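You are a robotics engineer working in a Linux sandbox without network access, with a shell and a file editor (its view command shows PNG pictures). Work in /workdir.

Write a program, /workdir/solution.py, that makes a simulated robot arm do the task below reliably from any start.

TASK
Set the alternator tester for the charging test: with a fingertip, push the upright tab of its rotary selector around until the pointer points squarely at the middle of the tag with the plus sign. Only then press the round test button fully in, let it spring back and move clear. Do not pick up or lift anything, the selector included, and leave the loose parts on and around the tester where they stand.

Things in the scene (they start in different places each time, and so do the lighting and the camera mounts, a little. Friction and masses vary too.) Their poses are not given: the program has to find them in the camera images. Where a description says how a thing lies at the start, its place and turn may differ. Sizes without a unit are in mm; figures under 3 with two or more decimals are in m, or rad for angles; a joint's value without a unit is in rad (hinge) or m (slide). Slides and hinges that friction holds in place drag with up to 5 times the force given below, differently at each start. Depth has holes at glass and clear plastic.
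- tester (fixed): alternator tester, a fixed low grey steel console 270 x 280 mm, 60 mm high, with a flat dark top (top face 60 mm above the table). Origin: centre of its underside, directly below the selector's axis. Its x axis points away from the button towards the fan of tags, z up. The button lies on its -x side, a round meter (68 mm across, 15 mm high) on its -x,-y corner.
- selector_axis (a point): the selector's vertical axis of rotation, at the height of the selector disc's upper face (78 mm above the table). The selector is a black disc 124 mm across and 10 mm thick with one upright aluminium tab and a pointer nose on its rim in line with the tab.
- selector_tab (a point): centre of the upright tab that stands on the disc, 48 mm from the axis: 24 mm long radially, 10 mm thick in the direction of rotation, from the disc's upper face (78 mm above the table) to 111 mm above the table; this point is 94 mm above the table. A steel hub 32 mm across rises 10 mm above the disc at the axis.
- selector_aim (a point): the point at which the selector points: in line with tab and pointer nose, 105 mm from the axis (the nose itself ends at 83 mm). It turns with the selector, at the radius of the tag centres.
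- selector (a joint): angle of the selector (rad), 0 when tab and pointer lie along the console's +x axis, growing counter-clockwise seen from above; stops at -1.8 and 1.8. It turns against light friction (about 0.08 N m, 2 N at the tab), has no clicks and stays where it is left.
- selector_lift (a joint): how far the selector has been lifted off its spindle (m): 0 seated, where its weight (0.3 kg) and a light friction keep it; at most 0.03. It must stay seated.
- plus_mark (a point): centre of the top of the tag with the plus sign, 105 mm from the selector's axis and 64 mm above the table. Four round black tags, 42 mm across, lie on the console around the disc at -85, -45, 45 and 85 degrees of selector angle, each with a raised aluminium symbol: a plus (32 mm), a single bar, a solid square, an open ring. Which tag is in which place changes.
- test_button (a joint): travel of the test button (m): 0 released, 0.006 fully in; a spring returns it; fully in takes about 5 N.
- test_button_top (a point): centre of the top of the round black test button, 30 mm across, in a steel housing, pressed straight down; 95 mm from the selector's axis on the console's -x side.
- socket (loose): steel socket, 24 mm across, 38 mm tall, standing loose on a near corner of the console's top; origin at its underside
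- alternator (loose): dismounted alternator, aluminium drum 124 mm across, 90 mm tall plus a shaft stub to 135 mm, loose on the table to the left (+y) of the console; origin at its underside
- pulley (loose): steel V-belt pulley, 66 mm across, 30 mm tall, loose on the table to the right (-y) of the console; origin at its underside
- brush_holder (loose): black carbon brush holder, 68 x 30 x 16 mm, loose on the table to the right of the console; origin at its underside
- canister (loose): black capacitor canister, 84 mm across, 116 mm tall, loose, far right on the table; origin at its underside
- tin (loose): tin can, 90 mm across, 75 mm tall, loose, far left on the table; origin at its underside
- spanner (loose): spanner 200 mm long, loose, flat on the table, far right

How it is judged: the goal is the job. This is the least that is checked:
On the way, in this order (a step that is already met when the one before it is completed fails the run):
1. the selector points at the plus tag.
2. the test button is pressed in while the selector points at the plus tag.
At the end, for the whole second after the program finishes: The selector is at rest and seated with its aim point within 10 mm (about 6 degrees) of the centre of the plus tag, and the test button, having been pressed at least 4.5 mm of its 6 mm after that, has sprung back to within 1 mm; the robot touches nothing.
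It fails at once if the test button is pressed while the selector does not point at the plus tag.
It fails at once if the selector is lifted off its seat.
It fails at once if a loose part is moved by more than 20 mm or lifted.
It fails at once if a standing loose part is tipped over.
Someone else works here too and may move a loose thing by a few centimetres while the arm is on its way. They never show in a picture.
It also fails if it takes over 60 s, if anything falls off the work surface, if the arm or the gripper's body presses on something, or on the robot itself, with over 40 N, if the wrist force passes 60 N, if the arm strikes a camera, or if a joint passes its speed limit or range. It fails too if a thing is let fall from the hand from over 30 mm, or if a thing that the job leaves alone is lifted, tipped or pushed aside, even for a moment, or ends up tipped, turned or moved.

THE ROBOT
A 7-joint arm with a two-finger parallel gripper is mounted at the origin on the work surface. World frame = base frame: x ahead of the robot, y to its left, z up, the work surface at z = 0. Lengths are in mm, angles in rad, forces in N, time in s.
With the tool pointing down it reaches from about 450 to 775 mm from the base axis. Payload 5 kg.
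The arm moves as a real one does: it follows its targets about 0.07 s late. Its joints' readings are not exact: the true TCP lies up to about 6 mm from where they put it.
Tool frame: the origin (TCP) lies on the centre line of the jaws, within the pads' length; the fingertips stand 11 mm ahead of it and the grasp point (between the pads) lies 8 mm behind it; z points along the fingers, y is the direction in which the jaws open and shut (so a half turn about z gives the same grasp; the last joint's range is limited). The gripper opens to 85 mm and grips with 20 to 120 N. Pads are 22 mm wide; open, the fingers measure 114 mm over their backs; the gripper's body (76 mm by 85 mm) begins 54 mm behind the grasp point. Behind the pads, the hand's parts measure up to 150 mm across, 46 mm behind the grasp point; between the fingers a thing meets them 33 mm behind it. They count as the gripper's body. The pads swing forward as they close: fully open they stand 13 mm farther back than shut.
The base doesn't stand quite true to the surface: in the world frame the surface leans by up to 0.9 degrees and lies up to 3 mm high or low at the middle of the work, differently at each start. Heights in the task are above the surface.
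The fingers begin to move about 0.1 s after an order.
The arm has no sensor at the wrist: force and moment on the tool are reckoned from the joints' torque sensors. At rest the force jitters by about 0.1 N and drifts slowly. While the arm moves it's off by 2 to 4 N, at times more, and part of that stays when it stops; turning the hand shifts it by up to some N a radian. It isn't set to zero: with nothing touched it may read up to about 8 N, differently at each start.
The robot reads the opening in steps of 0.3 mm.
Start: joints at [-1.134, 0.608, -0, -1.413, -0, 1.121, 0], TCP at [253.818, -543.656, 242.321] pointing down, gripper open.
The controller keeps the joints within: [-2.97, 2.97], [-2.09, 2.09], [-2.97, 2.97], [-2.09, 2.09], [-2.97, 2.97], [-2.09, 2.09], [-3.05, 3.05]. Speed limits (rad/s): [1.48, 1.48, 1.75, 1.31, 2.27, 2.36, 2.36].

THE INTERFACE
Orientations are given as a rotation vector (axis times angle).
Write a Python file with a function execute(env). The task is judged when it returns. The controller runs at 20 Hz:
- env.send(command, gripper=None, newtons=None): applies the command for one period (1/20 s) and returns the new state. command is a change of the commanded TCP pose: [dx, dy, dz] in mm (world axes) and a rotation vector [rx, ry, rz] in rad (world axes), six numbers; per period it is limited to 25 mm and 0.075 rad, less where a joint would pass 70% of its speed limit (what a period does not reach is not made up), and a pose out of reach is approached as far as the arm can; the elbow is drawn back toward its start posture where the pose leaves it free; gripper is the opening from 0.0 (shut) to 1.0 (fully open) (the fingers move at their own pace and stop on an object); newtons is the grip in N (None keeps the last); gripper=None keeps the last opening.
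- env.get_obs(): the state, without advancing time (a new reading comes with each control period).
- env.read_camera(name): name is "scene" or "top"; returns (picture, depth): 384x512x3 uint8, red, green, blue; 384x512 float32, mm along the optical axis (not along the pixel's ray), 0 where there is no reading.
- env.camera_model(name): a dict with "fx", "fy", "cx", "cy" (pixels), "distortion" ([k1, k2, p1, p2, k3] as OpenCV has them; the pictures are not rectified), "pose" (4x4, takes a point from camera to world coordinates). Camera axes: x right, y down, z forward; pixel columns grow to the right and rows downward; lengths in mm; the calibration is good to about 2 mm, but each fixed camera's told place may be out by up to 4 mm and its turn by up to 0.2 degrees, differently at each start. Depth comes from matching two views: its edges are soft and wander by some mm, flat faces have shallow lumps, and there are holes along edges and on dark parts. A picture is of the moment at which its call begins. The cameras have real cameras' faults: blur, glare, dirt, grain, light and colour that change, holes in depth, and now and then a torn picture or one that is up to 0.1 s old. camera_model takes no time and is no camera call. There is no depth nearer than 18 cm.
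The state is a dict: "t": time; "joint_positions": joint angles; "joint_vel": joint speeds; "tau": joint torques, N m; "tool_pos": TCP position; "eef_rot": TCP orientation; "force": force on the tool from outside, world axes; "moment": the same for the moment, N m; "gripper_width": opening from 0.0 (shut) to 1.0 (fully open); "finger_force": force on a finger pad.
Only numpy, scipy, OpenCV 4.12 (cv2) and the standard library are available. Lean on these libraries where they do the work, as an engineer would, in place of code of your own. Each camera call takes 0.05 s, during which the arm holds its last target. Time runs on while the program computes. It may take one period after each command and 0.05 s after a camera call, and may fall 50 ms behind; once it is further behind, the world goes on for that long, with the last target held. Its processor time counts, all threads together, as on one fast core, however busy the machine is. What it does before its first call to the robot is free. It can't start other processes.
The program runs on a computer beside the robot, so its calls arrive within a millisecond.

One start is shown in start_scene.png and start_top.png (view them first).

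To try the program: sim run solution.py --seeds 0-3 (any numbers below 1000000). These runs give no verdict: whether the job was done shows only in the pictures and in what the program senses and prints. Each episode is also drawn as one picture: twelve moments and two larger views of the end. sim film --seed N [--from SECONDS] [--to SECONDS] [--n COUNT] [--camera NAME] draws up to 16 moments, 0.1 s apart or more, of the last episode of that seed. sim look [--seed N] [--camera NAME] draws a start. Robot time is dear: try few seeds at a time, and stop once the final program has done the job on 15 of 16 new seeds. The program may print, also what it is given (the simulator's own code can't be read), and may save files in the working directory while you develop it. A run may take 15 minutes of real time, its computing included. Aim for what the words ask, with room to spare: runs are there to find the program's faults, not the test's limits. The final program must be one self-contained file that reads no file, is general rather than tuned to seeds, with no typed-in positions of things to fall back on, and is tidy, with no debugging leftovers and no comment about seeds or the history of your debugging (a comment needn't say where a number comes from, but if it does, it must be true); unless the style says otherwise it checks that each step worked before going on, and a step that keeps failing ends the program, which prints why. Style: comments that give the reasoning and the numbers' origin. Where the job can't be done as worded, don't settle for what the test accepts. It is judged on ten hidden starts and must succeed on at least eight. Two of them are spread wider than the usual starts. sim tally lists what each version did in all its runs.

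View /workdir/start_scene.png

View /workdir/start_top.png

```bash
cd /workdir; ls -la; sim --help; sim run --help; sim look --help; nproc; python3 -V
```

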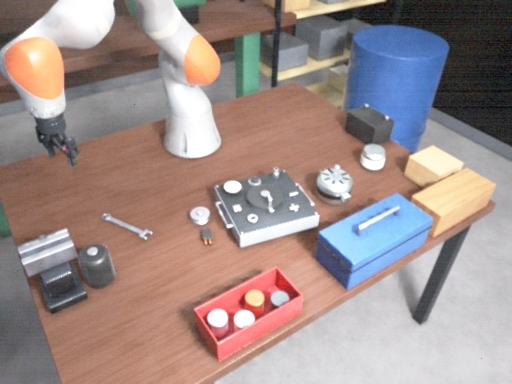

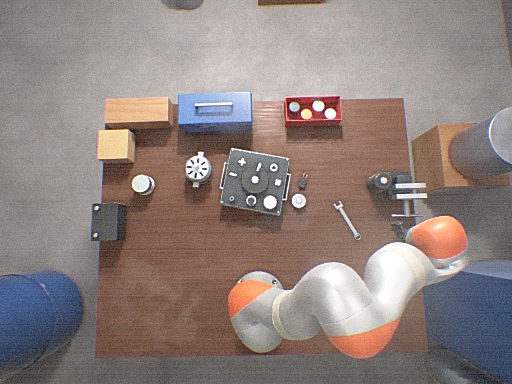

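```text
total 664
drwxr-xr-x  3 agent agent   4096 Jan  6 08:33 .
drwxr-xr-x 23 root  root    4096 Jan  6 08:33 ..
drwxr-xr-x  2 agent agent   4096 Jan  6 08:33 pics
-rw-r--r--  1 agent agent 284416 Jan  1  1970 start_scene.png
-rw-r--r--  1 agent agent 379921 Jan  1  1970 start_top.png
usage: sim [-h] {run,look,film,tally} ...

positional arguments:
  {run,look,film,tally}

options:
  -h, --help            show this help message and exit
usage: sim run [-h] [--seeds SEEDS] [--film] program

positional arguments:
  program

options:
  -h, --help     show this help message and exit
  --seeds SEEDS
  --film
usage: sim look [-h] [--seed SEED] [--camera CAMERA]

options:
  -h, --help       show this help message and exit
  --seed SEED
  --camera CAMERA
4
Python 3.13.15
```

```bash
cd /workdir; mkdir -p data; cat > cap.py <<'E'
import numpy as np, pickle, time, os
def execute(env):
    d={'obs':env.get_obs()}
    for c in ('top','scene'):
        d[c+'_m']=env.camera_model(c); d[c]=[]
    for i in range(8):
        for c in ('top','scene'):
            d[c].append(env.read_camera(c))
    n=len(os.listdir('/workdir/data'))
    pickle.dump(d,open('/workdir/data/c%02d.pkl'%n,'wb'))
    print(n,d['obs'],d['top_m'],d['scene_m'],env.get_obs()['t'])
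E
sim run cap.py --seeds 0; ls data pics
```

```text
seed 0: ran (2.1 s)
  peaks (forces smoothed over 0.04 s; joint_speed as a share of its limit): {'wrist_N': 0.02, 'joint_speed': 0.0}
  printed:
    0 {'t': 0.0, 'joint_positions': array([-1.13400151e+00,  6.07799448e-01,  2.75676933e-06, -1.41319897e+00,
           -1.37984040e-07,  1.12059467e+00,  2.59895218e-06]), 'joint_vel': array([-0.00345499, -0.00145855, -0.00300138, -0.00025514,  0.00182796,
            0.0051976 ,  0.00055001]), 'tau': array([ -1.70720872, -59.30915139,  -1.91488726,  25.23476674,
            -1.17827893,  -0.23856328,   0.08654874]), 'tool_pos': array([ 253.81946422, -543.65741577,  242.32179803]), 'eef_rot': array([-2.64998119e+00,  1.68736332e+00, -6.50910123e-07]), 'force': array([ 1.9477586 ,  1.53499615, -2.43023042]), 'moment': array([ 0.24290425, -0.21870418,  0.05540478]), 'finger_force': 0.0, 'gripper_width': 0.9986416861826697} {'fx': 314.064, 'fy': 313.624, 'cx': 254.132, 'cy': 191.652, 'distortion': array([-0.05533,  0.06123, -0.00026,  0.00124, -0.02078]), 'pose': array([[ 1.23874889e-02, -9.87837162e-01,  1.54997715e-01,
             2.74185806e+02],
           [-9.99896041e-01, -1.10934339e-02,  9.21107055e-03,
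            -1.41499906e+01],
           [-7.37958089e-03, -1.55095703e-01, -9.87871887e-01,
             1.47560587e+03],
           [ 0.00000000e+00,  0.00000000e+00,  0.00000000e+00,
             1.00000000e+00]])} {'fx': 429.77600000000007, 'fy': 429.77600000000007, 'cx': 255.5, 'cy': 191.5, 'distortion': array([0., 0., 0., 0., 0.]), 'pose': array([[ 5.87969035e-01,  5.12465136e-01, -6.25836958e-01,
             1.42920054e+03],
           [ 8.08803938e-01, -3.61621821e-01,  4.63751926e-01,
            -7.02962585e+02],
           [ 1.13403931e-02, -7.78851168e-01, -6.27106253e-01,
             1.02347747e+03],
           [ 0.00000000e+00,  0.00000000e+00,  0.00000000e+00,
             1.00000000e+00]])} 0.8
1 run
data:
c00.pkl

pics:
```

```bash
cd /workdir; sim run cap.py --seeds 1-7 | grep -v '^ '; cat > v.py <<'E'
import pickle,numpy as np,cv2,sys
def proj(m,P):
    T=np.linalg.inv(m['pose']);K=np.array([[m['fx'],0,m['cx']],[0,m['fy'],m['cy']],[0,0,1]])
    return cv2.projectPoints(P.reshape(-1,3),cv2.Rodrigues(T[:3,:3])[0],T[:3,3],K,m['distortion'])[0].reshape(P.shape[:-1]+(2,)).astype('f4')
X,Y=np.meshgrid(np.arange(850,350,-1.),np.arange(250,-250,-1.),indexing='ij')
P=np.dstack([X,Y,X*0+64])
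for part in range(2):
  rows=[]
  for n in range(part*4,part*4+4):
    d=pickle.load(open('data/c%02d.pkl'%n,'rb'));r=[]
    for c in('top','scene'):
        uv=proj(d[c+'_m'],P)
        im=np.mean([f[0] for f in d[c]],0).astype('u1')
        r.append(cv2.remap(im[...,::-1],uv,None,cv2.INTER_CUBIC))
    rows.append(np.vstack(r))
  cv2.imwrite('pics/o%d.png'%part,np.hstack(rows))
E
python3 v.py
```

View /workdir/pics/o0.png

View /workdir/pics/o1.png

```text
seed 1: ran (2.1 s)
seed 2: ran (2.1 s)
seed 3: ran (2.1 s)
seed 4: ran (2.1 s)
seed 5: ran (2.1 s)
seed 6: ran (2.1 s)
seed 7: ran (2.1 s)
7 run
```

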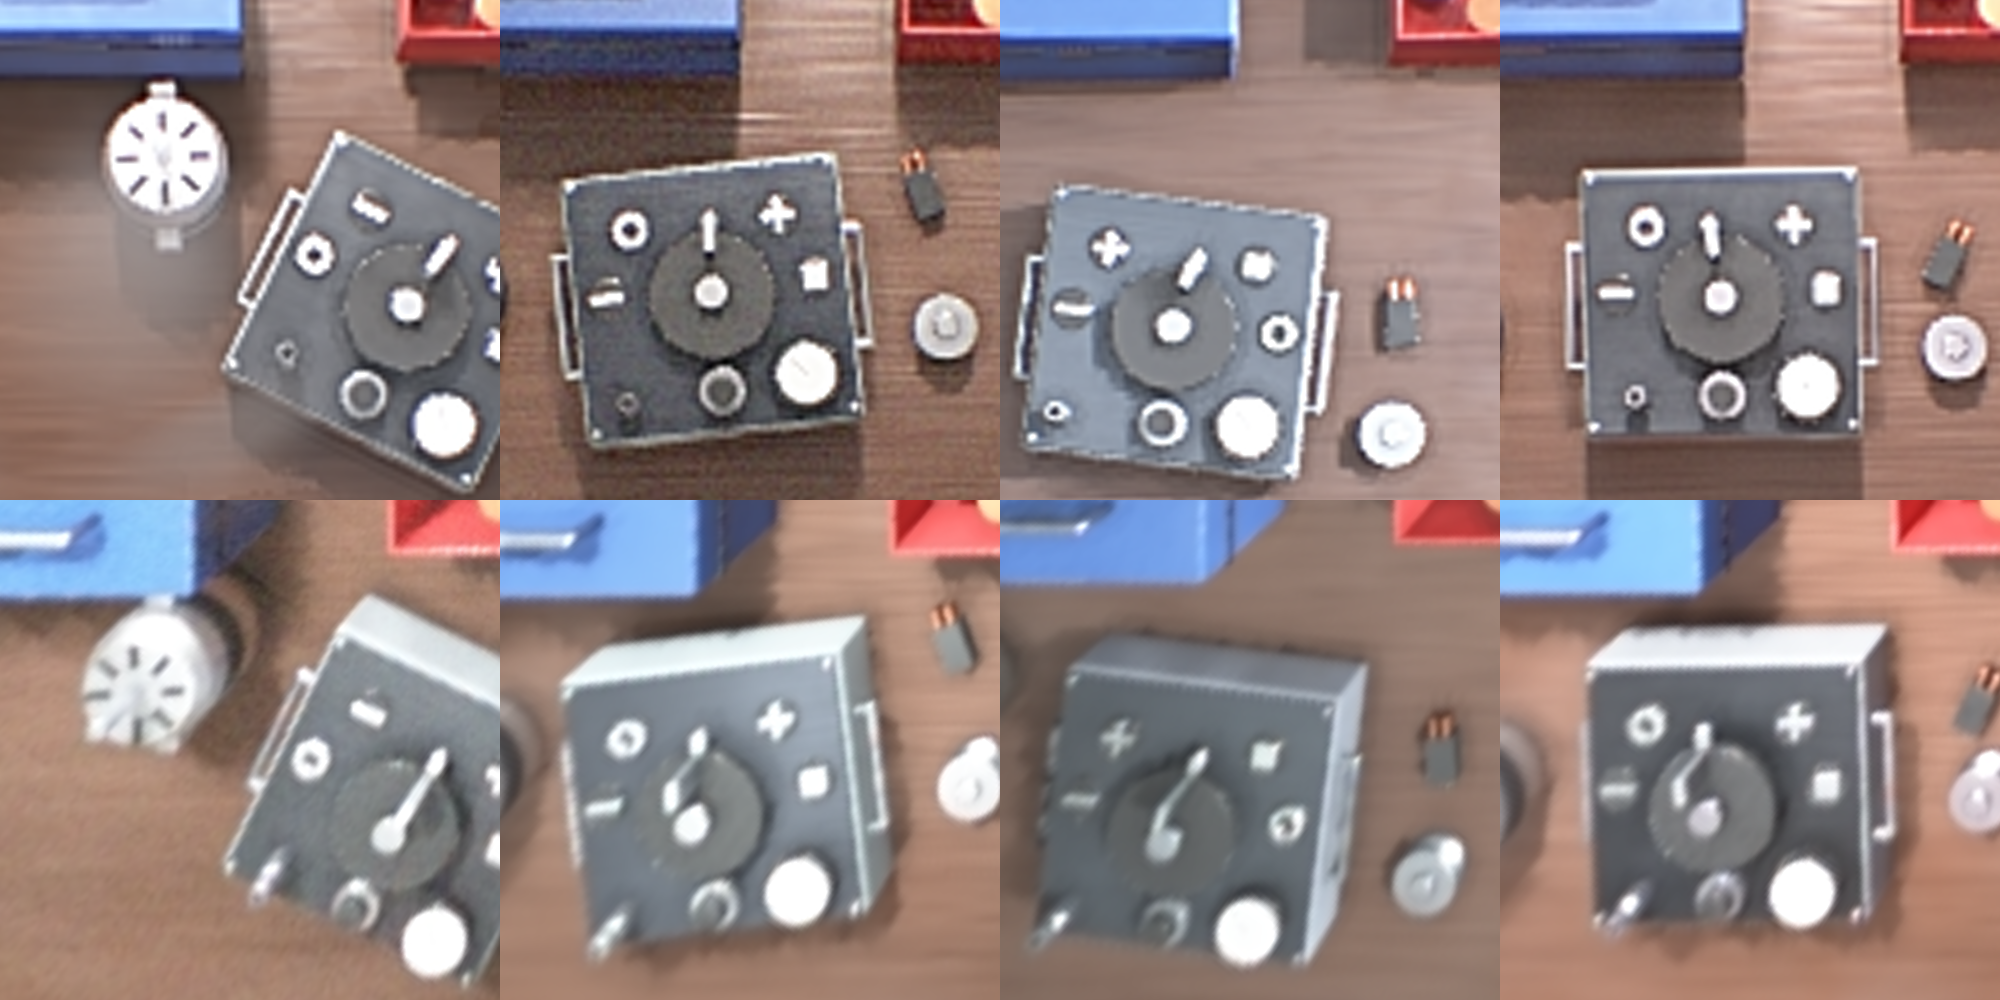

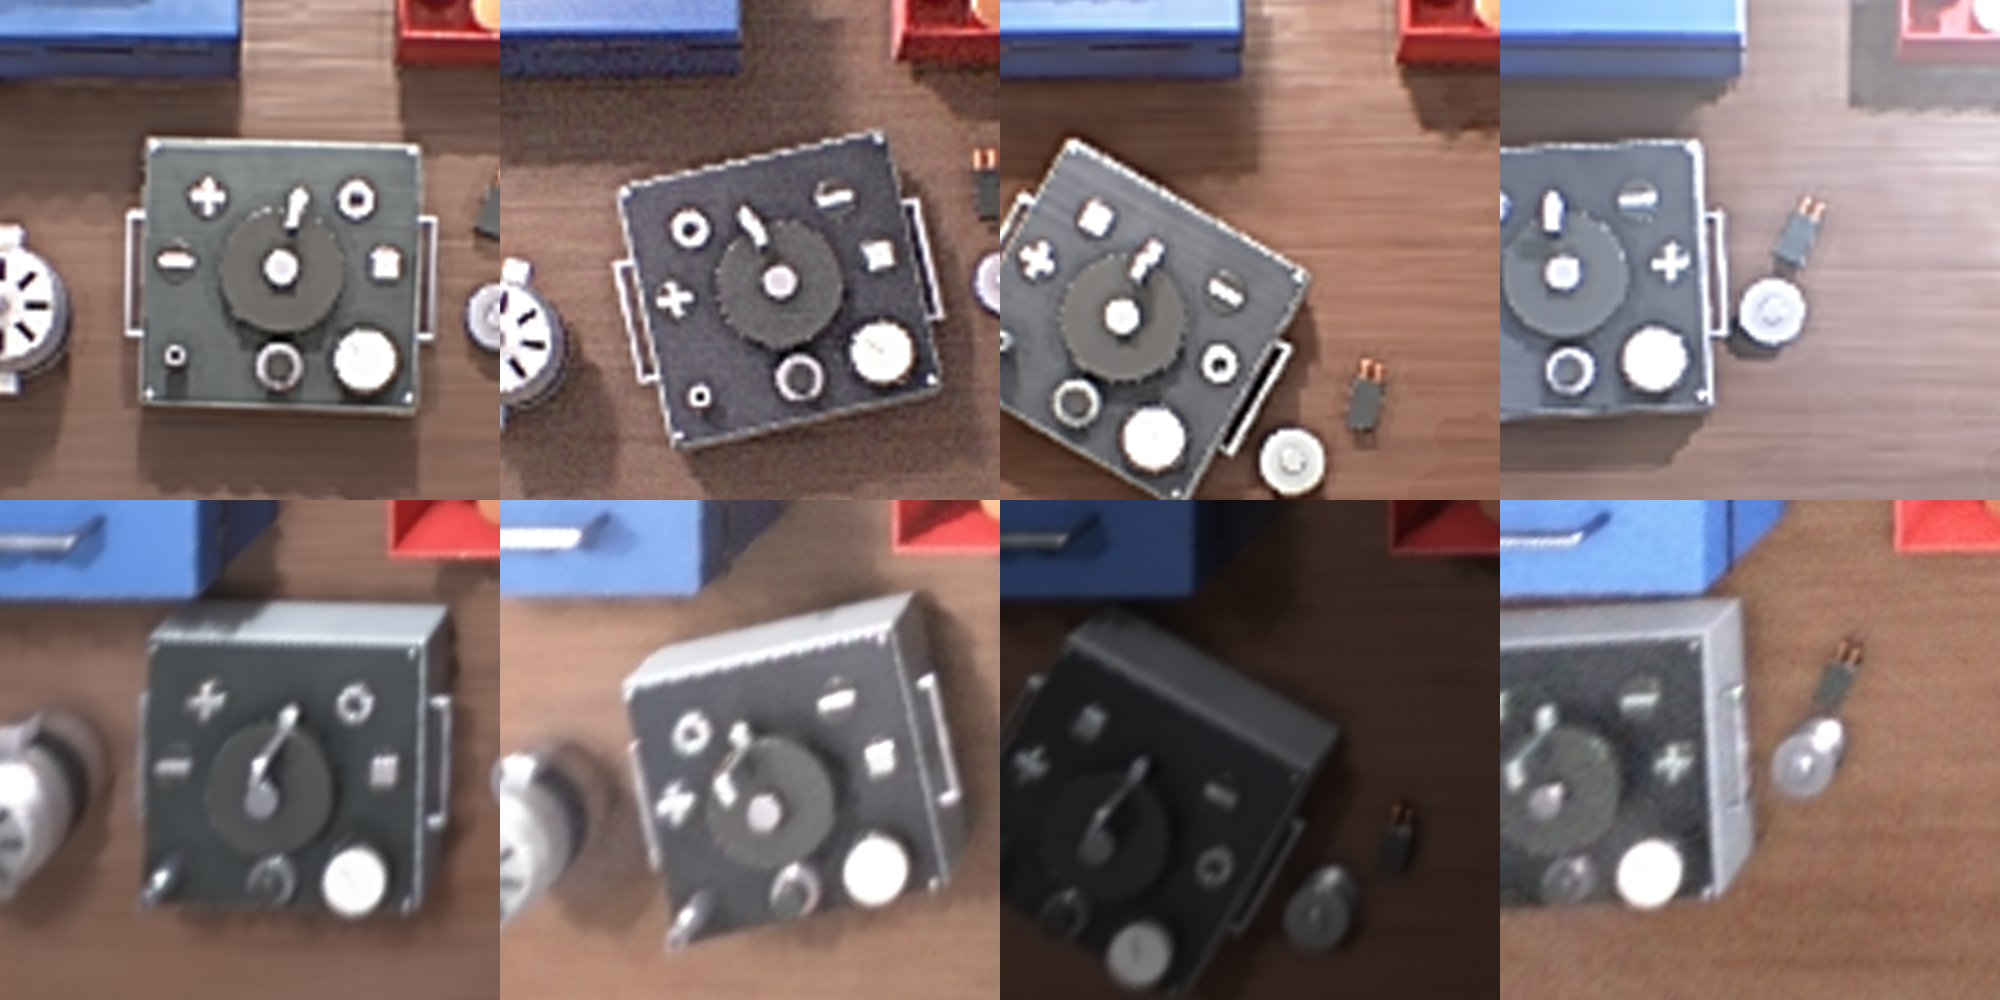

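```bash
cd /workdir; cat > v2.py <<'E'
import pickle,numpy as np,cv2,sys,warnings
warnings.simplefilter('ignore')
def cloud(m,D):
    K=np.array([[m['fx'],0,m['cx']],[0,m['fy'],m['cy']],[0,0,1]])
    u,v=np.meshgrid(np.arange(512.),np.arange(384.))
    n=cv2.undistortPoints(np.dstack([u,v]).reshape(-1,1,2),K,m['distortion']).reshape(384,512,2)
    return (np.dstack([n,u*0+1])*D[...,None])@m['pose'][:3,:3].T+m['pose'][:3,3]
rows=[]
for n in range(8):
    d=pickle.load(open('data/c%02d.pkl'%n,'rb'));r=[]
    for c,sl in(('top',np.s_[110:240,170:340]),('scene',np.s_[140:270,180:350])):
        D=np.array([f[1] for f in d[c]]);D[D==0]=np.nan
        print(n,c,np.nanmedian(np.nanstd(D,0)[sl]),[round(float(f[0].mean()),1) for f in d[c]],np.std([f[0][sl] for f in d[c]],0).mean())
        z=cloud(d[c+'_m'],np.nanmedian(D,0))[...,2][sl]
        im=cv2.applyColorMap(np.clip((np.nan_to_num(z)+20)*1.8,0,255).astype('u1'),cv2.COLORMAP_TURBO);im[np.isnan(z)]=0
        r.append(cv2.resize(im,None,fx=3,fy=3,interpolation=0))
    rows.append(np.vstack(r))
cv2.imwrite('pics/d.png',np.vstack([np.hstack(rows[:4]),np.hstack(rows[4:])]))
E
python3 v2.py
```

View /workdir/pics/d.png

```text
0 top 3.2320044 [150.9, 150.9, 150.9, 150.9, 150.9, 150.9, 150.9, 150.9] 0.3379205211224184
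0 scene 3.7795703 [141.6, 140.3, 141.2, 143.4, 144.6, 141.9, 140.0, 140.2] 9.823533091050106
1 top 3.1702619 [130.0, 130.3, 130.4, 130.6, 130.2, 130.2, 129.8, 130.4] 10.007297570720711
1 scene 3.7807882 [136.2, 135.4, 134.5, 134.4, 135.3, 136.0, 135.8, 134.7] 1.9169627401476481
2 top 3.2199025 [154.5, 154.5, 154.5, 154.5, 154.5, 154.5, 154.5, 154.5] 0.7052754553152348
2 scene 3.6297016 [113.4, 113.0, 113.1, 113.4, 113.6, 113.5, 113.1, 113.0] 2.3347457885415652
3 top 3.2750506 [140.5, 140.4, 140.5, 140.5, 140.5, 140.6, 140.4, 140.5] 2.6454541294352576
3 scene 3.7313092 [138.1, 137.2, 136.5, 137.1, 137.8, 138.3, 137.4, 136.6] 2.1369199374014554
4 top 3.3274088 [130.7, 131.1, 131.7, 131.8, 131.2, 130.7, 130.9, 131.5] 3.479556716123614
4 scene 3.883812 [102.4, 103.1, 103.3, 102.8, 102.2, 102.2, 102.9, 103.3] 3.8495615270790533
5 top 3.2531106 [138.8, 138.3, 138.0, 138.1, 138.1, 138.9, 138.3, 138.5] 9.830332196201162
5 scene 3.7702088 [138.0, 138.1, 138.2, 137.8, 138.0, 138.1, 138.0, 138.1] 3.1235870482824124
6 top 3.2764258 [146.1, 146.1, 146.1, 146.0, 146.0, 146.1, 146.1, 146.1] 0.628356580497844
6 scene 3.5789342 [39.7, 39.7, 39.6, 39.6, 39.6, 39.7, 39.7, 39.6] 0.6270023044265898
7 top 3.3425562 [162.8, 162.8, 162.8, 162.8, 162.8, 162.8, 162.8, 162.8] 0.31255377258701744
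7 scene 3.7733402 [125.8, 125.5, 126.0, 125.4, 125.7, 126.2, 126.4, 125.7] 6.985550682137736
```

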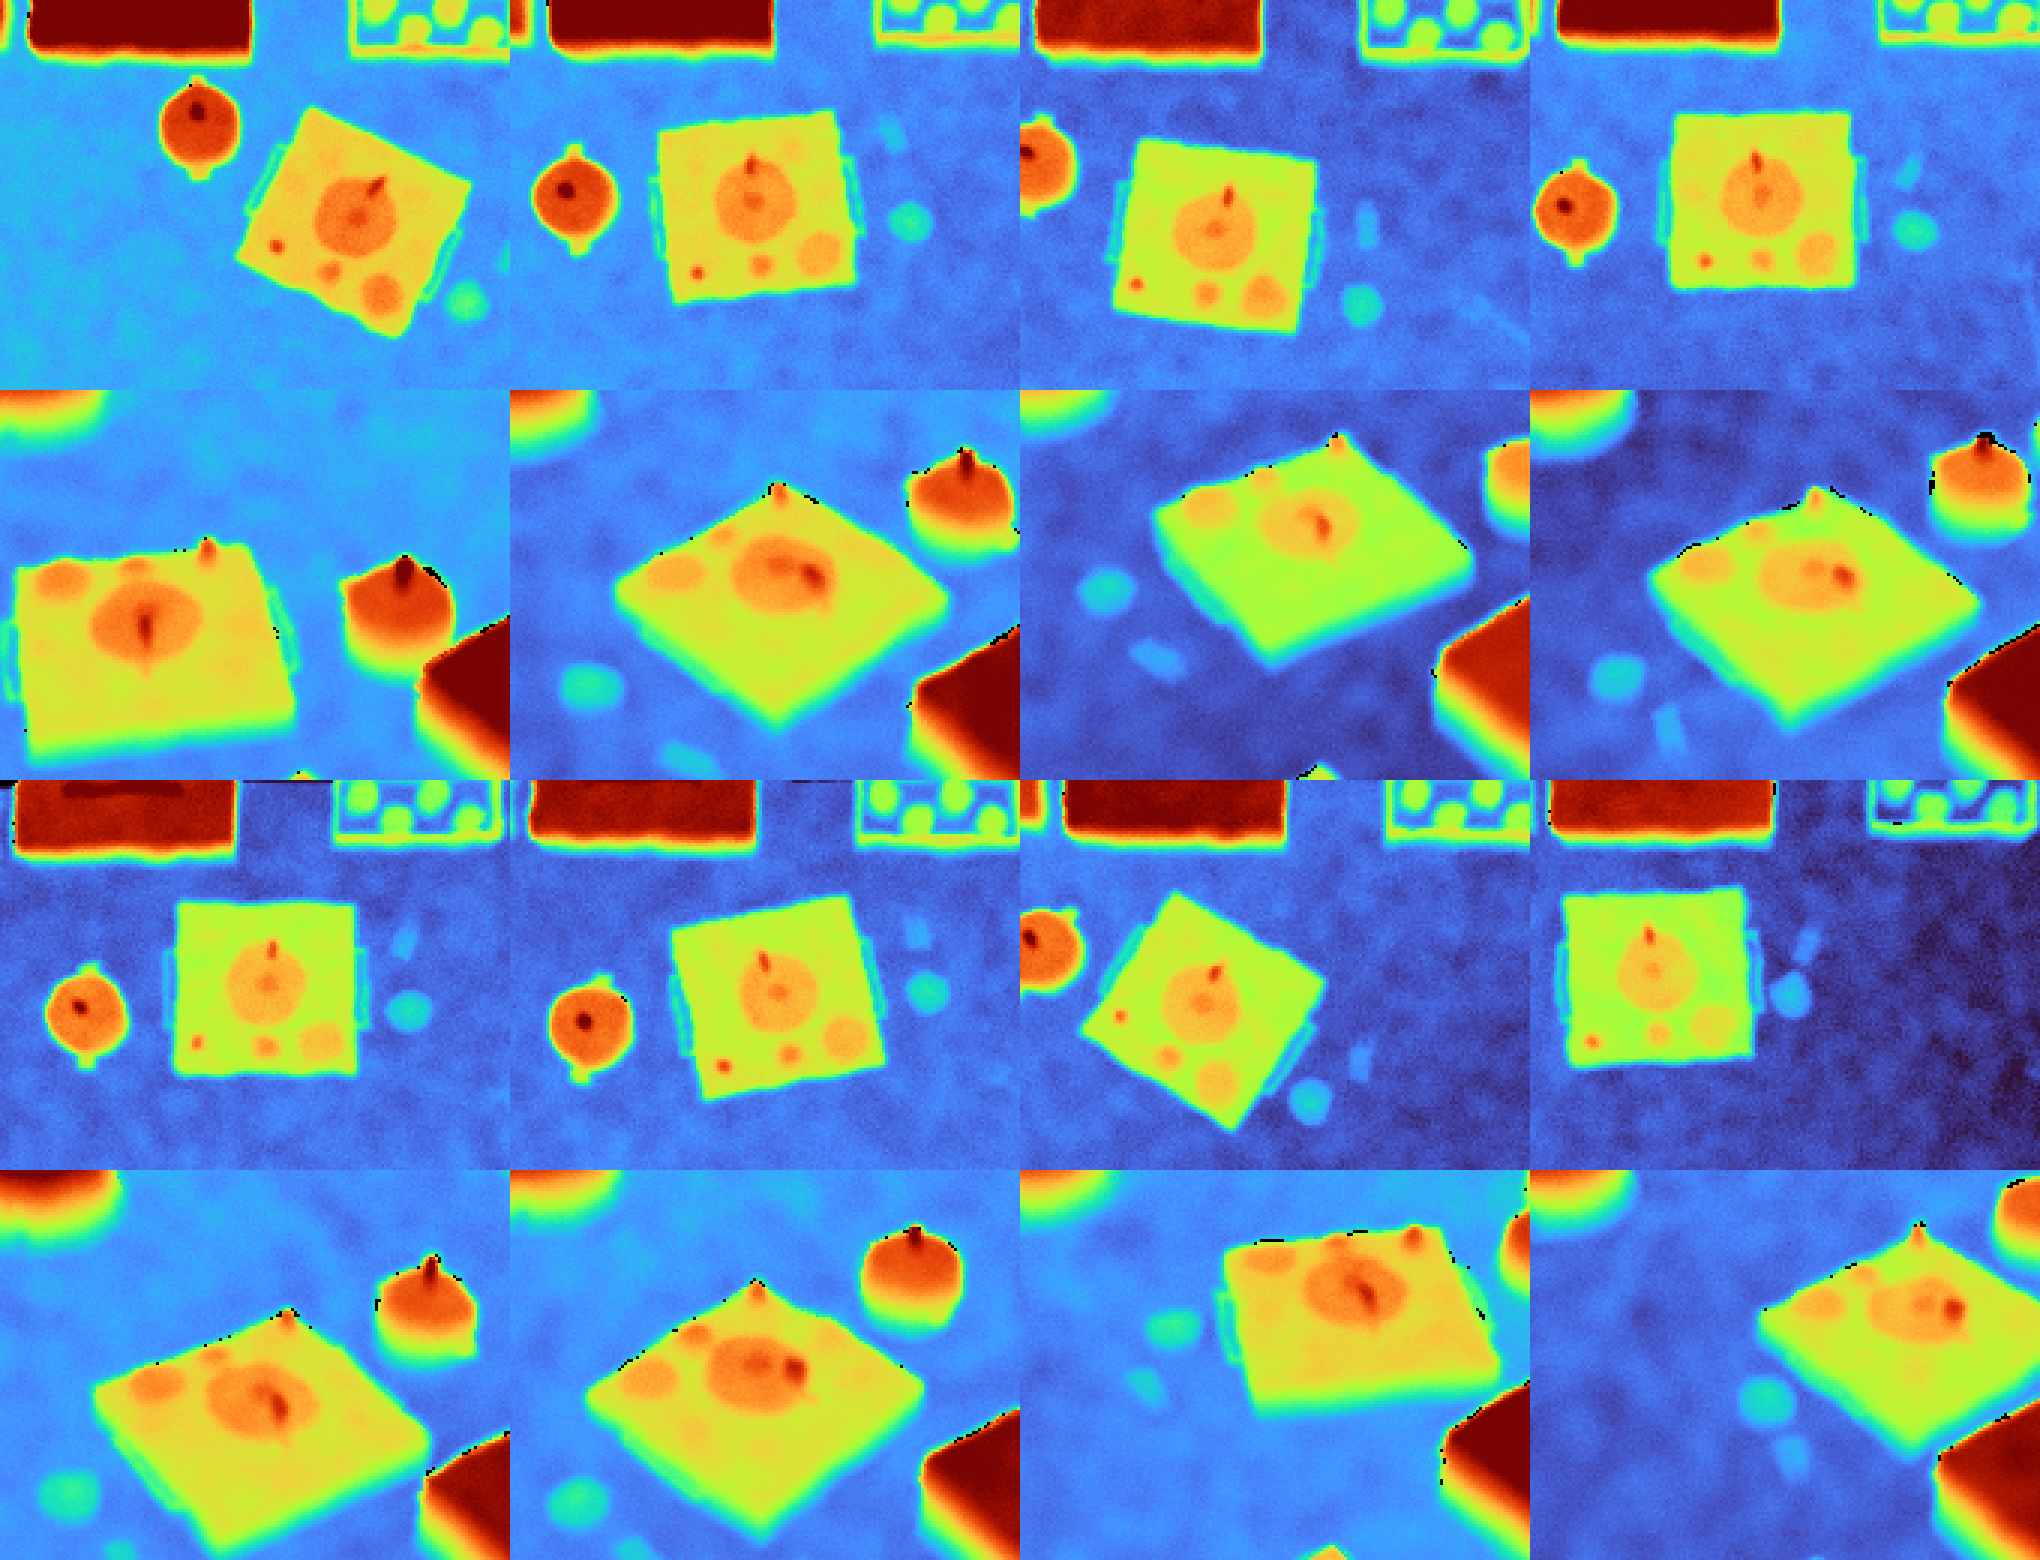

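```bash
cd /workdir; cat > v3.py <<'E'
import pickle,numpy as np,cv2,sys,warnings
from scipy import ndimage as ni
warnings.simplefilter('ignore')
exec(open('v2.py').read().split('rows=[]')[0]);exec(open('v.py').read().split('X,Y')[0])
ims=[];hs=[]
for n in range(8):
    d=pickle.load(open('data/c%02d.pkl'%n,'rb'));m=d['top_m']
    D=np.array([f[1] for f in d['top']]);D[D==0]=np.nan
    P=cloud(m,np.nanmedian(D,0));z=P[...,2]
    w=(P[...,0]>250)&(P[...,0]<800)&(abs(P[...,1])<500)
    t=w&(abs(z)<25)
    for k in range(3):
        c=np.linalg.lstsq(np.c_[P[t][:,:2],np.ones(t.sum())],z[t],rcond=None)[0];h=z-P[...,:2]@c[:2]-c[2];t=w&(abs(h)<6)
    L,N=ni.label(ni.binary_opening(w&(h>42)&(h<115),iterations=3));k=np.argmax(np.bincount(L.ravel())[1:])+1
    r=cv2.minAreaRect(P[L==k][:,:2].astype('f4'));yaw=np.radians((r[2]+45)%90-45)
    print(n,c,r,np.degrees(yaw))
    X,Y=np.meshgrid(np.arange(160,-160,-.5),np.arange(160,-160,-.5),indexing='ij')
    Q=np.dstack([r[0][0]+X*np.cos(yaw)-Y*np.sin(yaw),r[0][1]+X*np.sin(yaw)+Y*np.cos(yaw),X*0+66+np.median(z[t])])
    uv=proj(m,Q);ims.append(cv2.remap(np.mean([f[0] for f in d['top']],0).astype('u1')[...,::-1],uv,None,cv2.INTER_CUBIC));hs.append(cv2.remap(h.astype('f4'),uv,None,1))
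H=np.nanmean(hs,0);print(np.round(H[330:600:6,320]))
cv2.imwrite('pics/a.png',np.vstack([np.hstack(ims[:3]),np.hstack(ims[3:6]),np.hstack(ims[6:]+[np.mean(ims,0).astype('u1')])]))
E
python3 v3.py
```

View /workdir/pics/a.png

```text
0 [-3.42470283e-03  7.34942166e-03  1.23402910e+01] ((538.1627807617188, -154.1322021484375), (281.1058349609375, 269.908447265625), 63.88836669921875) -26.11163330078125
1 [2.18767319e-03 1.09824170e-02 3.38170902e+00] ((553.6697998046875, 36.985260009765625), (268.5818176269531, 285.2697448730469), 6.400861740112305) 6.400861740112305
2 [-1.31773733e-02  2.41609913e-03  6.43420081e+00] ((520.7651977539062, 77.3173828125), (280.6305847167969, 271.05902099609375), 83.46275329589844) -6.5372467041015625
3 [ 1.44766838e-02  1.21249797e-03 -6.65387026e+00] ((549.5408325195312, 29.351821899414062), (270.7821350097656, 281.1285705566406), 0.7855546474456787) 0.7855546474456788
4 [-8.62715842e-03 -1.91027461e-03  2.59233800e+00] ((579.8563232421875, -30.52081298828125), (282.7734069824219, 268.8848571777344), 88.66056060791016) -1.3394393920898438
5 [-9.57834163e-03  5.86484512e-04  4.11515194e+00] ((564.133544921875, -28.837982177734375), (273.4067077636719, 286.59698486328125), 12.588099479675293) 12.588099479675293
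6 [  0.01038794   0.01165154 -10.11034176] ((530.09375, 125.72537231445312), (281.7069091796875, 276.29327392578125), 59.66643524169922) -30.333564758300785
7 [ 1.09067242e-04  1.36763838e-02 -9.60175496e+00] ((575.8137817382812, 187.86378479003906), (271.6433410644531, 288.26080322265625), 2.7101781368255615) 2.7101781368255615
[87. 85. 84. 81. 80. 79. 78. 77. 77. 78. 78. 77. 77. 78. 78. 77. 76. 75.
 72. 68. 65. 64. 65. 67. 71. 74. 78. 80. 81. 82. 82. 81. 80. 79. 77. 74.
 70. 67. 64. 62. 60. 56. 50. 39. 28.]
```

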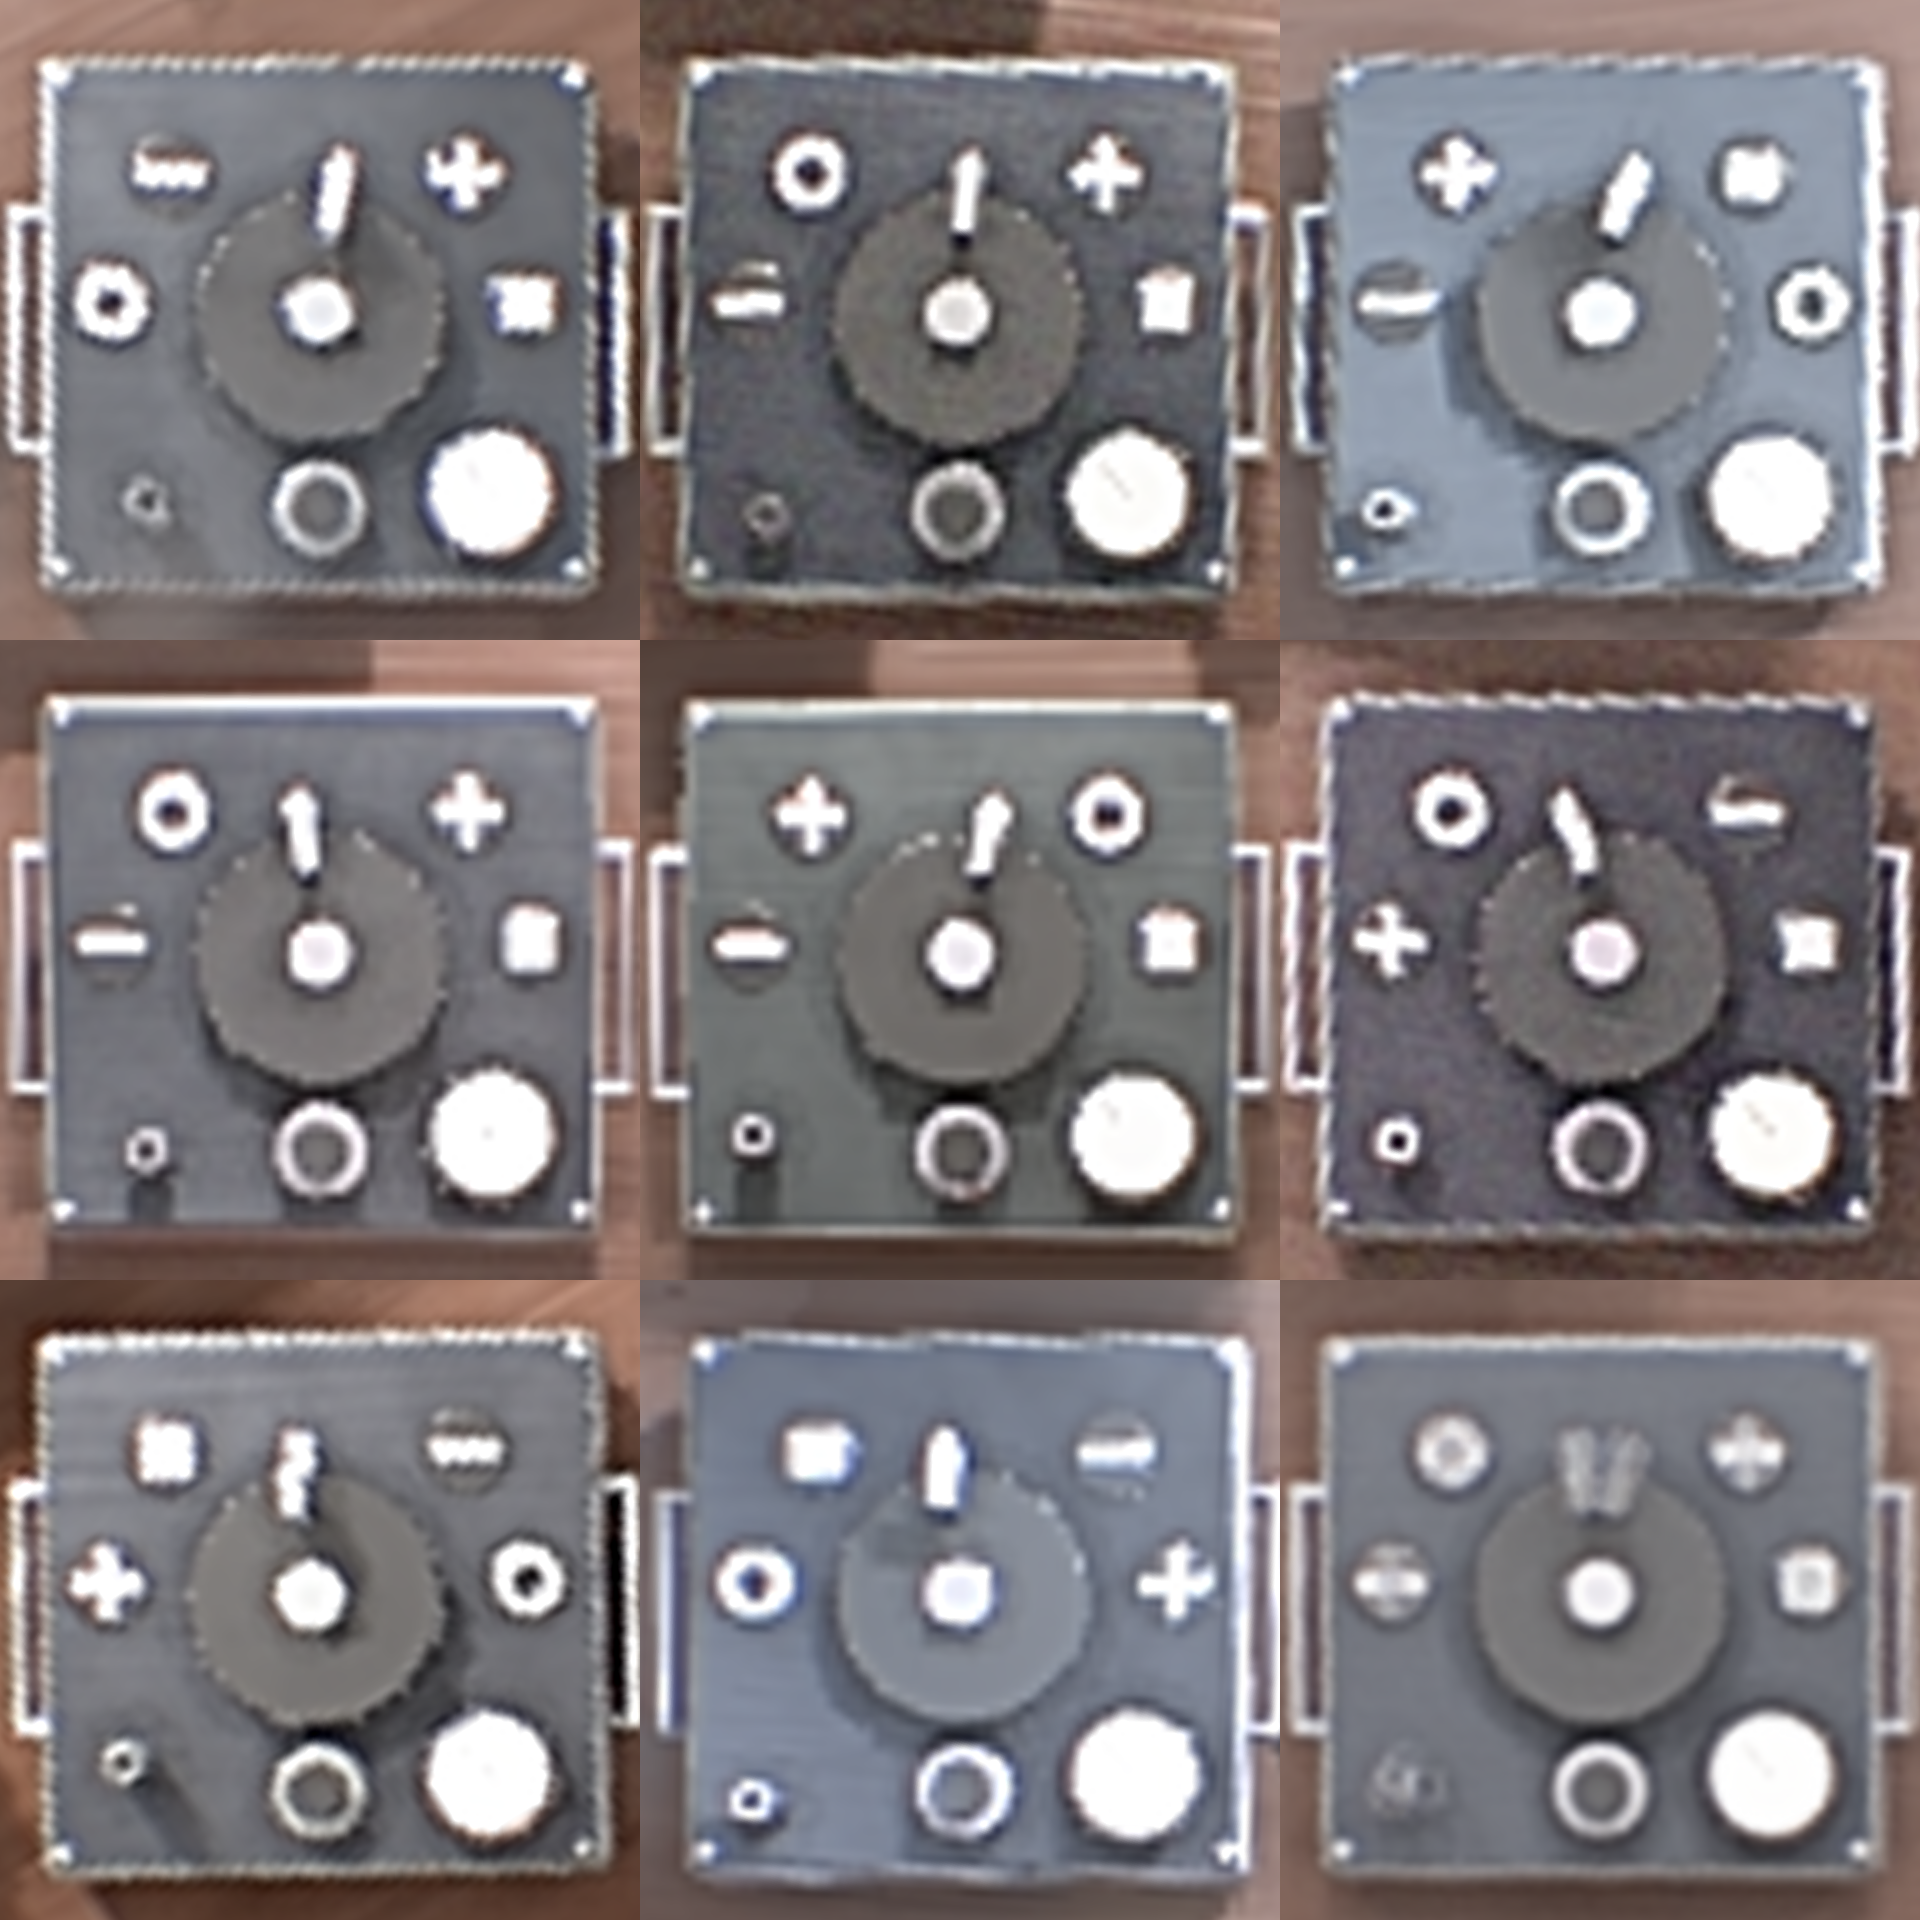

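```bash
cd /workdir; cat > p1.py <<'E'
"""Set the alternator tester's selector to the plus tag, then press its test button.

1. Look: overhead depth gives the console's rough pose; the picture refines it and
   tells which tag bears the plus and where the pointer stands.
2. Feel: camera and arm may disagree by over 10 mm, but 6 degrees are only 5 mm at the
   tab. So the shut fingers touch the hub to find the axis in the arm's own coordinates.
3. Push the tab along its arc, swing clear, look, and correct if need be.
4. Once the camera confirms the setting, press the button to its stop and move clear.

Lengths in mm, angles in rad, forces in N. Sizes are from the task's description unless
a comment says otherwise.
"""
from dataclasses import dataclass

import cv2
import numpy as np
from scipy import ndimage, optimize
from scipy.spatial.transform import Rotation

# The console, in its own frame (heights above the table).
CONSOLE_SIZE, CONSOLE_Z = (270.0, 280.0), 60.0
DISC_R, DISC_Z = 62.0, 78.0
HUB_R, HUB_Z = 16.0, 88.0
TAB_R, TAB_HALF_LENGTH, TAB_HALF_THICK, TAB_Z = 48.0, 12.0, 5.0, 111.0
NOSE_R = 83.0
TAG_R, TAG_Z = 105.0, 64.0
TAG_ANGLES = np.radians([-85.0, -45.0, 45.0, 85.0])
SELECTOR_STOP = 1.8
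BUTTON_XY, BUTTON_R, BUTTON_TRAVEL = np.array([-95.0, 0.0]), 15.0, 6.0
HOUSING_R, HOUSING_Z = 23.0, 72.0    # estimated from the pictures and their depth

UP = np.array([0.0, 0.0, 1.0])


class StepFailed(Exception):
    """A step did not give the result that the next one depends on."""


def radial(angle):
    return np.array([np.cos(angle), np.sin(angle), 0.0])


def tangent(angle):
    return radial(angle + np.pi / 2)


@dataclass
class Frame:
    """The console's frame: the foot of the selector's axis, and the turn about it."""
    origin: np.ndarray
    yaw: float

    def to_world(self, points):
        return self.origin + points @ Rotation.from_rotvec(self.yaw * UP).as_matrix().T

    def to_local(self, points):
        return (points - self.origin) @ Rotation.from_rotvec(self.yaw * UP).as_matrix()


# ---------------------------------------------------------------------------- seeing

class Camera:
    def __init__(self, env, name):
        model = env.camera_model(name)
        self.env, self.name = env, name
        self.pose = np.asarray(model["pose"], float)
        self.distortion = np.asarray(model["distortion"], float)
        self.matrix = np.array([[model["fx"], 0, model["cx"]],
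                                [0, model["fy"], model["cy"]], [0, 0, 1.0]])

    def shoot(self, count=7):
        """Grey picture and depth; the median outvotes grain and torn or stale frames."""
        frames = [self.env.read_camera(self.name) for _ in range(count)]
        grey = np.median([cv2.cvtColor(p, cv2.COLOR_RGB2GRAY) for p, _ in frames], axis=0)
        depth = np.ma.median(np.ma.masked_equal([d for _, d in frames], 0), axis=0)
        return grey.astype(np.float32), depth.filled(np.nan)

    def cloud(self, depth):
        rows, cols = np.indices(depth.shape, dtype=float)
        pixels = np.dstack([cols, rows]).reshape(-1, 1, 2)
        rays = cv2.undistortPoints(pixels, self.matrix, self.distortion).reshape(*depth.shape, 2)
        points = np.dstack([rays, np.ones_like(rows)]) * depth[..., None]
        return points @ self.pose[:3, :3].T + self.pose[:3, 3]

    def patch(self, grey, frame, centre, half):
        """The level square around `centre` (console frame) at 1 mm a pixel, x along columns."""
        y, x = np.mgrid[-half:half + 1, -half:half + 1].astype(float)
        points = frame.to_world(np.dstack([x, y, np.zeros_like(x)]) + centre)
        inverse = np.linalg.inv(self.pose)
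        pixels, _ = cv2.projectPoints(points.reshape(-1, 3), cv2.Rodrigues(inverse[:3, :3])[0],
                                      inverse[:3, 3], self.matrix, self.distortion)
        return cv2.remap(grey, pixels.reshape(*x.shape, 2).astype(np.float32), None, cv2.INTER_CUBIC)


def soften(mask):
    """Blur a drawing by about half a camera pixel (a pixel covers some 4.5 mm)."""
    return cv2.GaussianBlur(mask.astype(np.float32), (0, 0), 2.2)


def templates():
    """Bright shapes on a dark ground; strokes, square and ring are sized from the pictures."""
    y, x = np.abs(np.mgrid[-21:22, -21:22])
    r = np.hypot(x, y)
    bar = (x <= 4) & (y <= 16)
    symbols = [bar | bar.T, bar, (x <= 12) & (y <= 12), (r >= 8) & (r <= 17)]    # plus first
    wide = np.hypot(*np.mgrid[-28:29, -28:29])
    hub, housing = wide <= HUB_R, (wide >= BUTTON_R) & (wide <= HOUSING_R)
    return [soften(s) for s in symbols], soften(hub), soften(housing)


SYMBOLS, HUB_TEMPLATE, HOUSING_TEMPLATE = templates()


def rough_frames(camera, depth):
    """The console's outline in depth. It is nearly square, so all four turns are returned."""
    points = camera.cloud(depth)
    xy, z = points[..., :2], points[..., 2]
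    # The arm's reach, widened by the console's size.
    near = (xy[..., 0] > 150) & (np.linalg.norm(xy, axis=-1) < 950)
    table = near & (np.abs(z) < 30)
    for _ in range(3):
        design = np.column_stack([xy[table], np.ones(table.sum())])
        plane = np.linalg.lstsq(design, z[table], rcond=None)[0]
        height = z - xy @ plane[:2] - plane[2]
        table = near & (np.abs(height) < 7)
    level = near & (np.abs(height - CONSOLE_Z) < 16)
    # Opening by 3 pixels drops the soft edges that taller things have at this height.
    solid = ndimage.binary_fill_holes(ndimage.binary_opening(level, np.ones((3, 3))))
    labels, count = ndimage.label(ndimage.binary_opening(solid, np.ones((7, 7))))
    boxes = [cv2.minAreaRect(xy[(labels == k) & level].astype(np.float32))
             for k in range(1, count + 1) if np.any((labels == k) & level)]
    misfits = [np.abs(np.sort(size) - CONSOLE_SIZE).max() for _, size, _ in boxes]
    if not boxes or min(misfits) > 50:
        raise StepFailed("nothing of the console's size and height is in view")
    centre, _, degrees = boxes[int(np.argmin(misfits))]
    # Depth has an offset of up to about 10 mm, so the table's nominal height is the better one.
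    return [Frame(np.array([*centre, 0.0]), np.radians(degrees) + k * np.pi / 2) for k in range(4)]


def match(patch, template):
    """Best normalised correlation, and its offset (x, y) from the patch's centre."""
    scores = cv2.matchTemplate(patch, template, cv2.TM_CCOEFF_NORMED)
    _, best, _, place = cv2.minMaxLoc(scores)
    peak = np.maximum(scores - (best - 0.05), 0)
    labels, _ = ndimage.label(peak)
    row, col = ndimage.center_of_mass(peak, labels, labels[place[::-1]])
    return best, np.array([col, row]) - (len(scores) - 1) / 2


def fit_landmarks(camera, grey, frame, search):
    """Refine a frame on the four symbols, the hub and the button's housing.

    Returns the frame, the symbol scores [place, symbol], and the landmarks' mean score.
    """
    places = [TAG_R * radial(a) + TAG_Z * UP for a in TAG_ANGLES]
    patches = [camera.patch(grey, frame, p, len(SYMBOLS[0]) // 2 + search) for p in places]
    table = [[match(patch, symbol) for symbol in SYMBOLS] for patch in patches]
    scores = np.array([[score for score, _ in row] for row in table])
    found = [table[i][j] for i, j in zip(*optimize.linear_sum_assignment(scores, maximize=True))]
    for place, template in ((HUB_Z * UP, HUB_TEMPLATE),
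                            (np.append(BUTTON_XY, HOUSING_Z), HOUSING_TEMPLATE)):
        places.append(place)
        found.append(match(camera.patch(grey, frame, place, len(template) // 2 + search), template))
    places = np.array(places)
    seen = places[:, :2] + [offset for _, offset in found]

    def residuals(p):
        return (Frame(np.array([p[0], p[1], 0.0]), p[2]).to_world(places)[:, :2] - seen).ravel()

    dx, dy, turn = optimize.least_squares(residuals, np.zeros(3), loss="soft_l1").x
    refined = Frame(frame.to_world(np.array([dx, dy, 0.0])), frame.yaw + turn)
    return refined, scores, np.mean([score for score, _ in found])


def find_console(camera):
    """The console's frame as the camera has it, the plus tag's angle and the pointer's."""
    grey, depth = camera.shoot()
    fits = [fit_landmarks(camera, grey, f, 12) for f in rough_frames(camera, depth)]
    frame = max(fits, key=lambda fit: fit[2])[0]
    frame, scores, quality = fit_landmarks(camera, grey, frame, 5)
    # Each symbol occurs once, so score every place for the plus together with the best
    # arrangement of the other three.
    totals = []
    for place in range(len(TAG_ANGLES)):
        rest = np.delete(scores, place, axis=0)[:, 1:]
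        totals.append(scores[place, 0] + rest[optimize.linear_sum_assignment(rest, True)].sum())
    runner_up, best = np.sort(totals)[-2:]
    print("DBG quality %.2f lead %.2f" % (quality, best - runner_up))
    if quality < 0.6 or best - runner_up < 0.08:
        raise StepFailed(f"the tags are not legible (match {quality:.2f}, lead {best - runner_up:.2f})")
    return frame, TAG_ANGLES[np.argmax(totals)], pointer_angle(camera, grey, frame)


def pointer_angle(camera, grey, frame):
    """The selector's angle at which a drawing of tab and nose best explains the picture."""
    half = 90
    patch = camera.patch(grey, frame, DISC_Z * UP, half)
    r = np.hypot(*np.mgrid[-half:half + 1, -half:half + 1])
    ring = (r > HUB_R + 10) & (r < NOSE_R - 3)    # leaves out the hub and the symbols
    disc = soften(r <= DISC_R)
    eye = frame.to_local(camera.pose[:3, 3])

    def outline(corners, angle):
        """Silhouette on the disc's plane: the tab's top is seen some 8 mm off its foot."""
        points = Frame(np.zeros(3), angle).to_world(np.array(corners))
        flat = eye + (points - eye) * ((DISC_Z - eye[2]) / (points[:, 2:] - eye[2]))
        hull = cv2.convexHull(np.round((flat[:, :2] + half) * 16).astype(np.int32))
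        blank = np.zeros(patch.shape, np.uint8)
        return cv2.fillConvexPoly(blank, hull, 255, cv2.LINE_AA, 4).astype(np.float32) / 255

    base = [(TAB_R + a * TAB_HALF_LENGTH, b * TAB_HALF_THICK) for a in (-1, 1) for b in (-1, 1)]
    top, foot = ([(x, y, z) for x, y in base] for z in (TAB_Z, DISC_Z))
    nose = [(x, y, DISC_Z) for x in (DISC_R - 2, NOSE_R - 2) for y in (-5.0, 5.0)]

    def misfit(angle):
        # The tab's flank may be lit or in shade, so it gets a brightness of its own.
        lid, body = outline(top, angle), outline(top + foot, angle)
        layers = [soften(lid + outline(nose, angle) * (1 - body)), soften(body - lid), disc, 1 - disc]
        design = np.column_stack([layer[ring] for layer in layers])
        return optimize.nnls(design, patch[ring])[1]

    def best_of(angles):
        misfits = [misfit(a) for a in angles]
        return angles[np.argmin(misfits)], min(misfits), np.median(misfits)

    coarse, _, typical = best_of(np.linspace(-SELECTOR_STOP, SELECTOR_STOP, 53))
    angle, least, _ = best_of(coarse + np.radians(np.arange(-4, 4.1, 0.25)))
    explained = 1 - (least / typical) ** 2
    print("DBG pointer %.2f expl %.2f" % (np.degrees(angle), explained))
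    if explained < 0.25:
        raise StepFailed("the pointer is not visible")
    return angle
E
cat > off.py <<'E'
import pickle,glob,time,sys
exec(open('p1.py').read())
class Env:
    def __init__(s,d): s.d=d;s.i=0
    def camera_model(s,n): return s.d[n+'_m']
    def read_camera(s,n): s.i+=1; return s.d[n][s.i%len(s.d[n])]
for f in sorted(glob.glob('data/c*.pkl')):
  for c in sys.argv[1:]:
    t=time.process_time()
    try:
        fr,p,a=find_console(Camera(Env(pickle.load(open(f,'rb'))),c));print(f,c,fr.origin.round(1),np.degrees([(fr.yaw+np.pi)%(2*np.pi)-np.pi,p,a]).round(2),round(time.process_time()-t,2))
    except StepFailed as e: print(f,c,e)
E
OMP_NUM_THREADS=1 python3 off.py top scene
```

```text
DBG quality 0.93 lead 0.50
DBG pointer -8.43 expl 0.56
data/c00.pkl top [ 540.8 -154.3    0. ] [-26.05 -45.    -8.43] 0.51
DBG quality 0.85 lead 0.37
DBG pointer -8.43 expl 0.45
data/c00.pkl scene [ 537.9 -152.     0. ] [-25.74 -45.    -8.43] 0.41
DBG quality 0.93 lead 0.45
DBG pointer -4.72 expl 0.59
data/c01.pkl top [554.1  38.3   0. ] [  6.4  -45.    -4.72] 0.53
DBG quality 0.88 lead 0.40
DBG pointer -5.72 expl 0.52
data/c01.pkl scene [546.6  40.6   0. ] [  6.8  -45.    -5.72] 0.56
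DBG quality 0.92 lead 0.50
DBG pointer -12.15 expl 0.44
data/c02.pkl top [520.1  75.6   0. ] [ -6.93  45.   -12.15] 0.57
DBG quality 0.84 lead 0.40
DBG pointer -12.90 expl 0.42
data/c02.pkl scene [529.6  67.7   0. ] [ -6.74  45.   -12.9 ] 0.6
DBG quality 0.94 lead 0.45
DBG pointer 7.68 expl 0.53
data/c03.pkl top [550.1  29.1   0. ] [  1.06 -45.     7.68] 0.54
DBG quality 0.85 lead 0.34
DBG pointer 6.93 expl 0.48
data/c03.pkl scene [553.4  27.6   0. ] [  1.5  -45.     6.93] 0.57
DBG quality 0.93 lead 0.47
DBG pointer -13.40 expl 0.49
data/c04.pkl top [578.6 -30.5   0. ] [ -1.06  45.   -13.4 ] 0.45
DBG quality 0.84 lead 0.38
DBG pointer -13.65 expl 0.61
data/c04.pkl scene [573.3 -28.3   0. ] [ -1.07  45.   -13.65] 0.41
DBG quality 0.95 lead 0.48
DBG pointer 14.12 expl 0.61
data/c05.pkl top [564.2 -28.3   0. ] [12.4  85.   14.12] 0.53
DBG quality 0.86 lead 0.32
DBG pointer 12.65 expl 0.49
data/c05.pkl scene [560.9 -29.7   0. ] [12.7  85.   12.65] 0.45
DBG quality 0.94 lead 0.50
DBG pointer 4.22 expl 0.49
data/c06.pkl top [530.  126.4   0. ] [-29.65  85.     4.22] 0.56
DBG quality 0.81 lead 0.24
DBG pointer 3.97 expl 0.52
data/c06.pkl scene [527.3 131.8   0. ] [-29.4   85.     3.97] 0.57
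DBG quality 0.93 lead 0.48
DBG pointer 6.68 expl 0.55
data/c07.pkl top [573.3 183.5   0. ] [  2.54 -85.     6.68] 0.57
DBG quality 0.80 lead 0.33
DBG pointer 6.43 expl 0.57
data/c07.pkl scene [572.4 181.    0. ] [  3.44 -85.     6.43] 0.58
```

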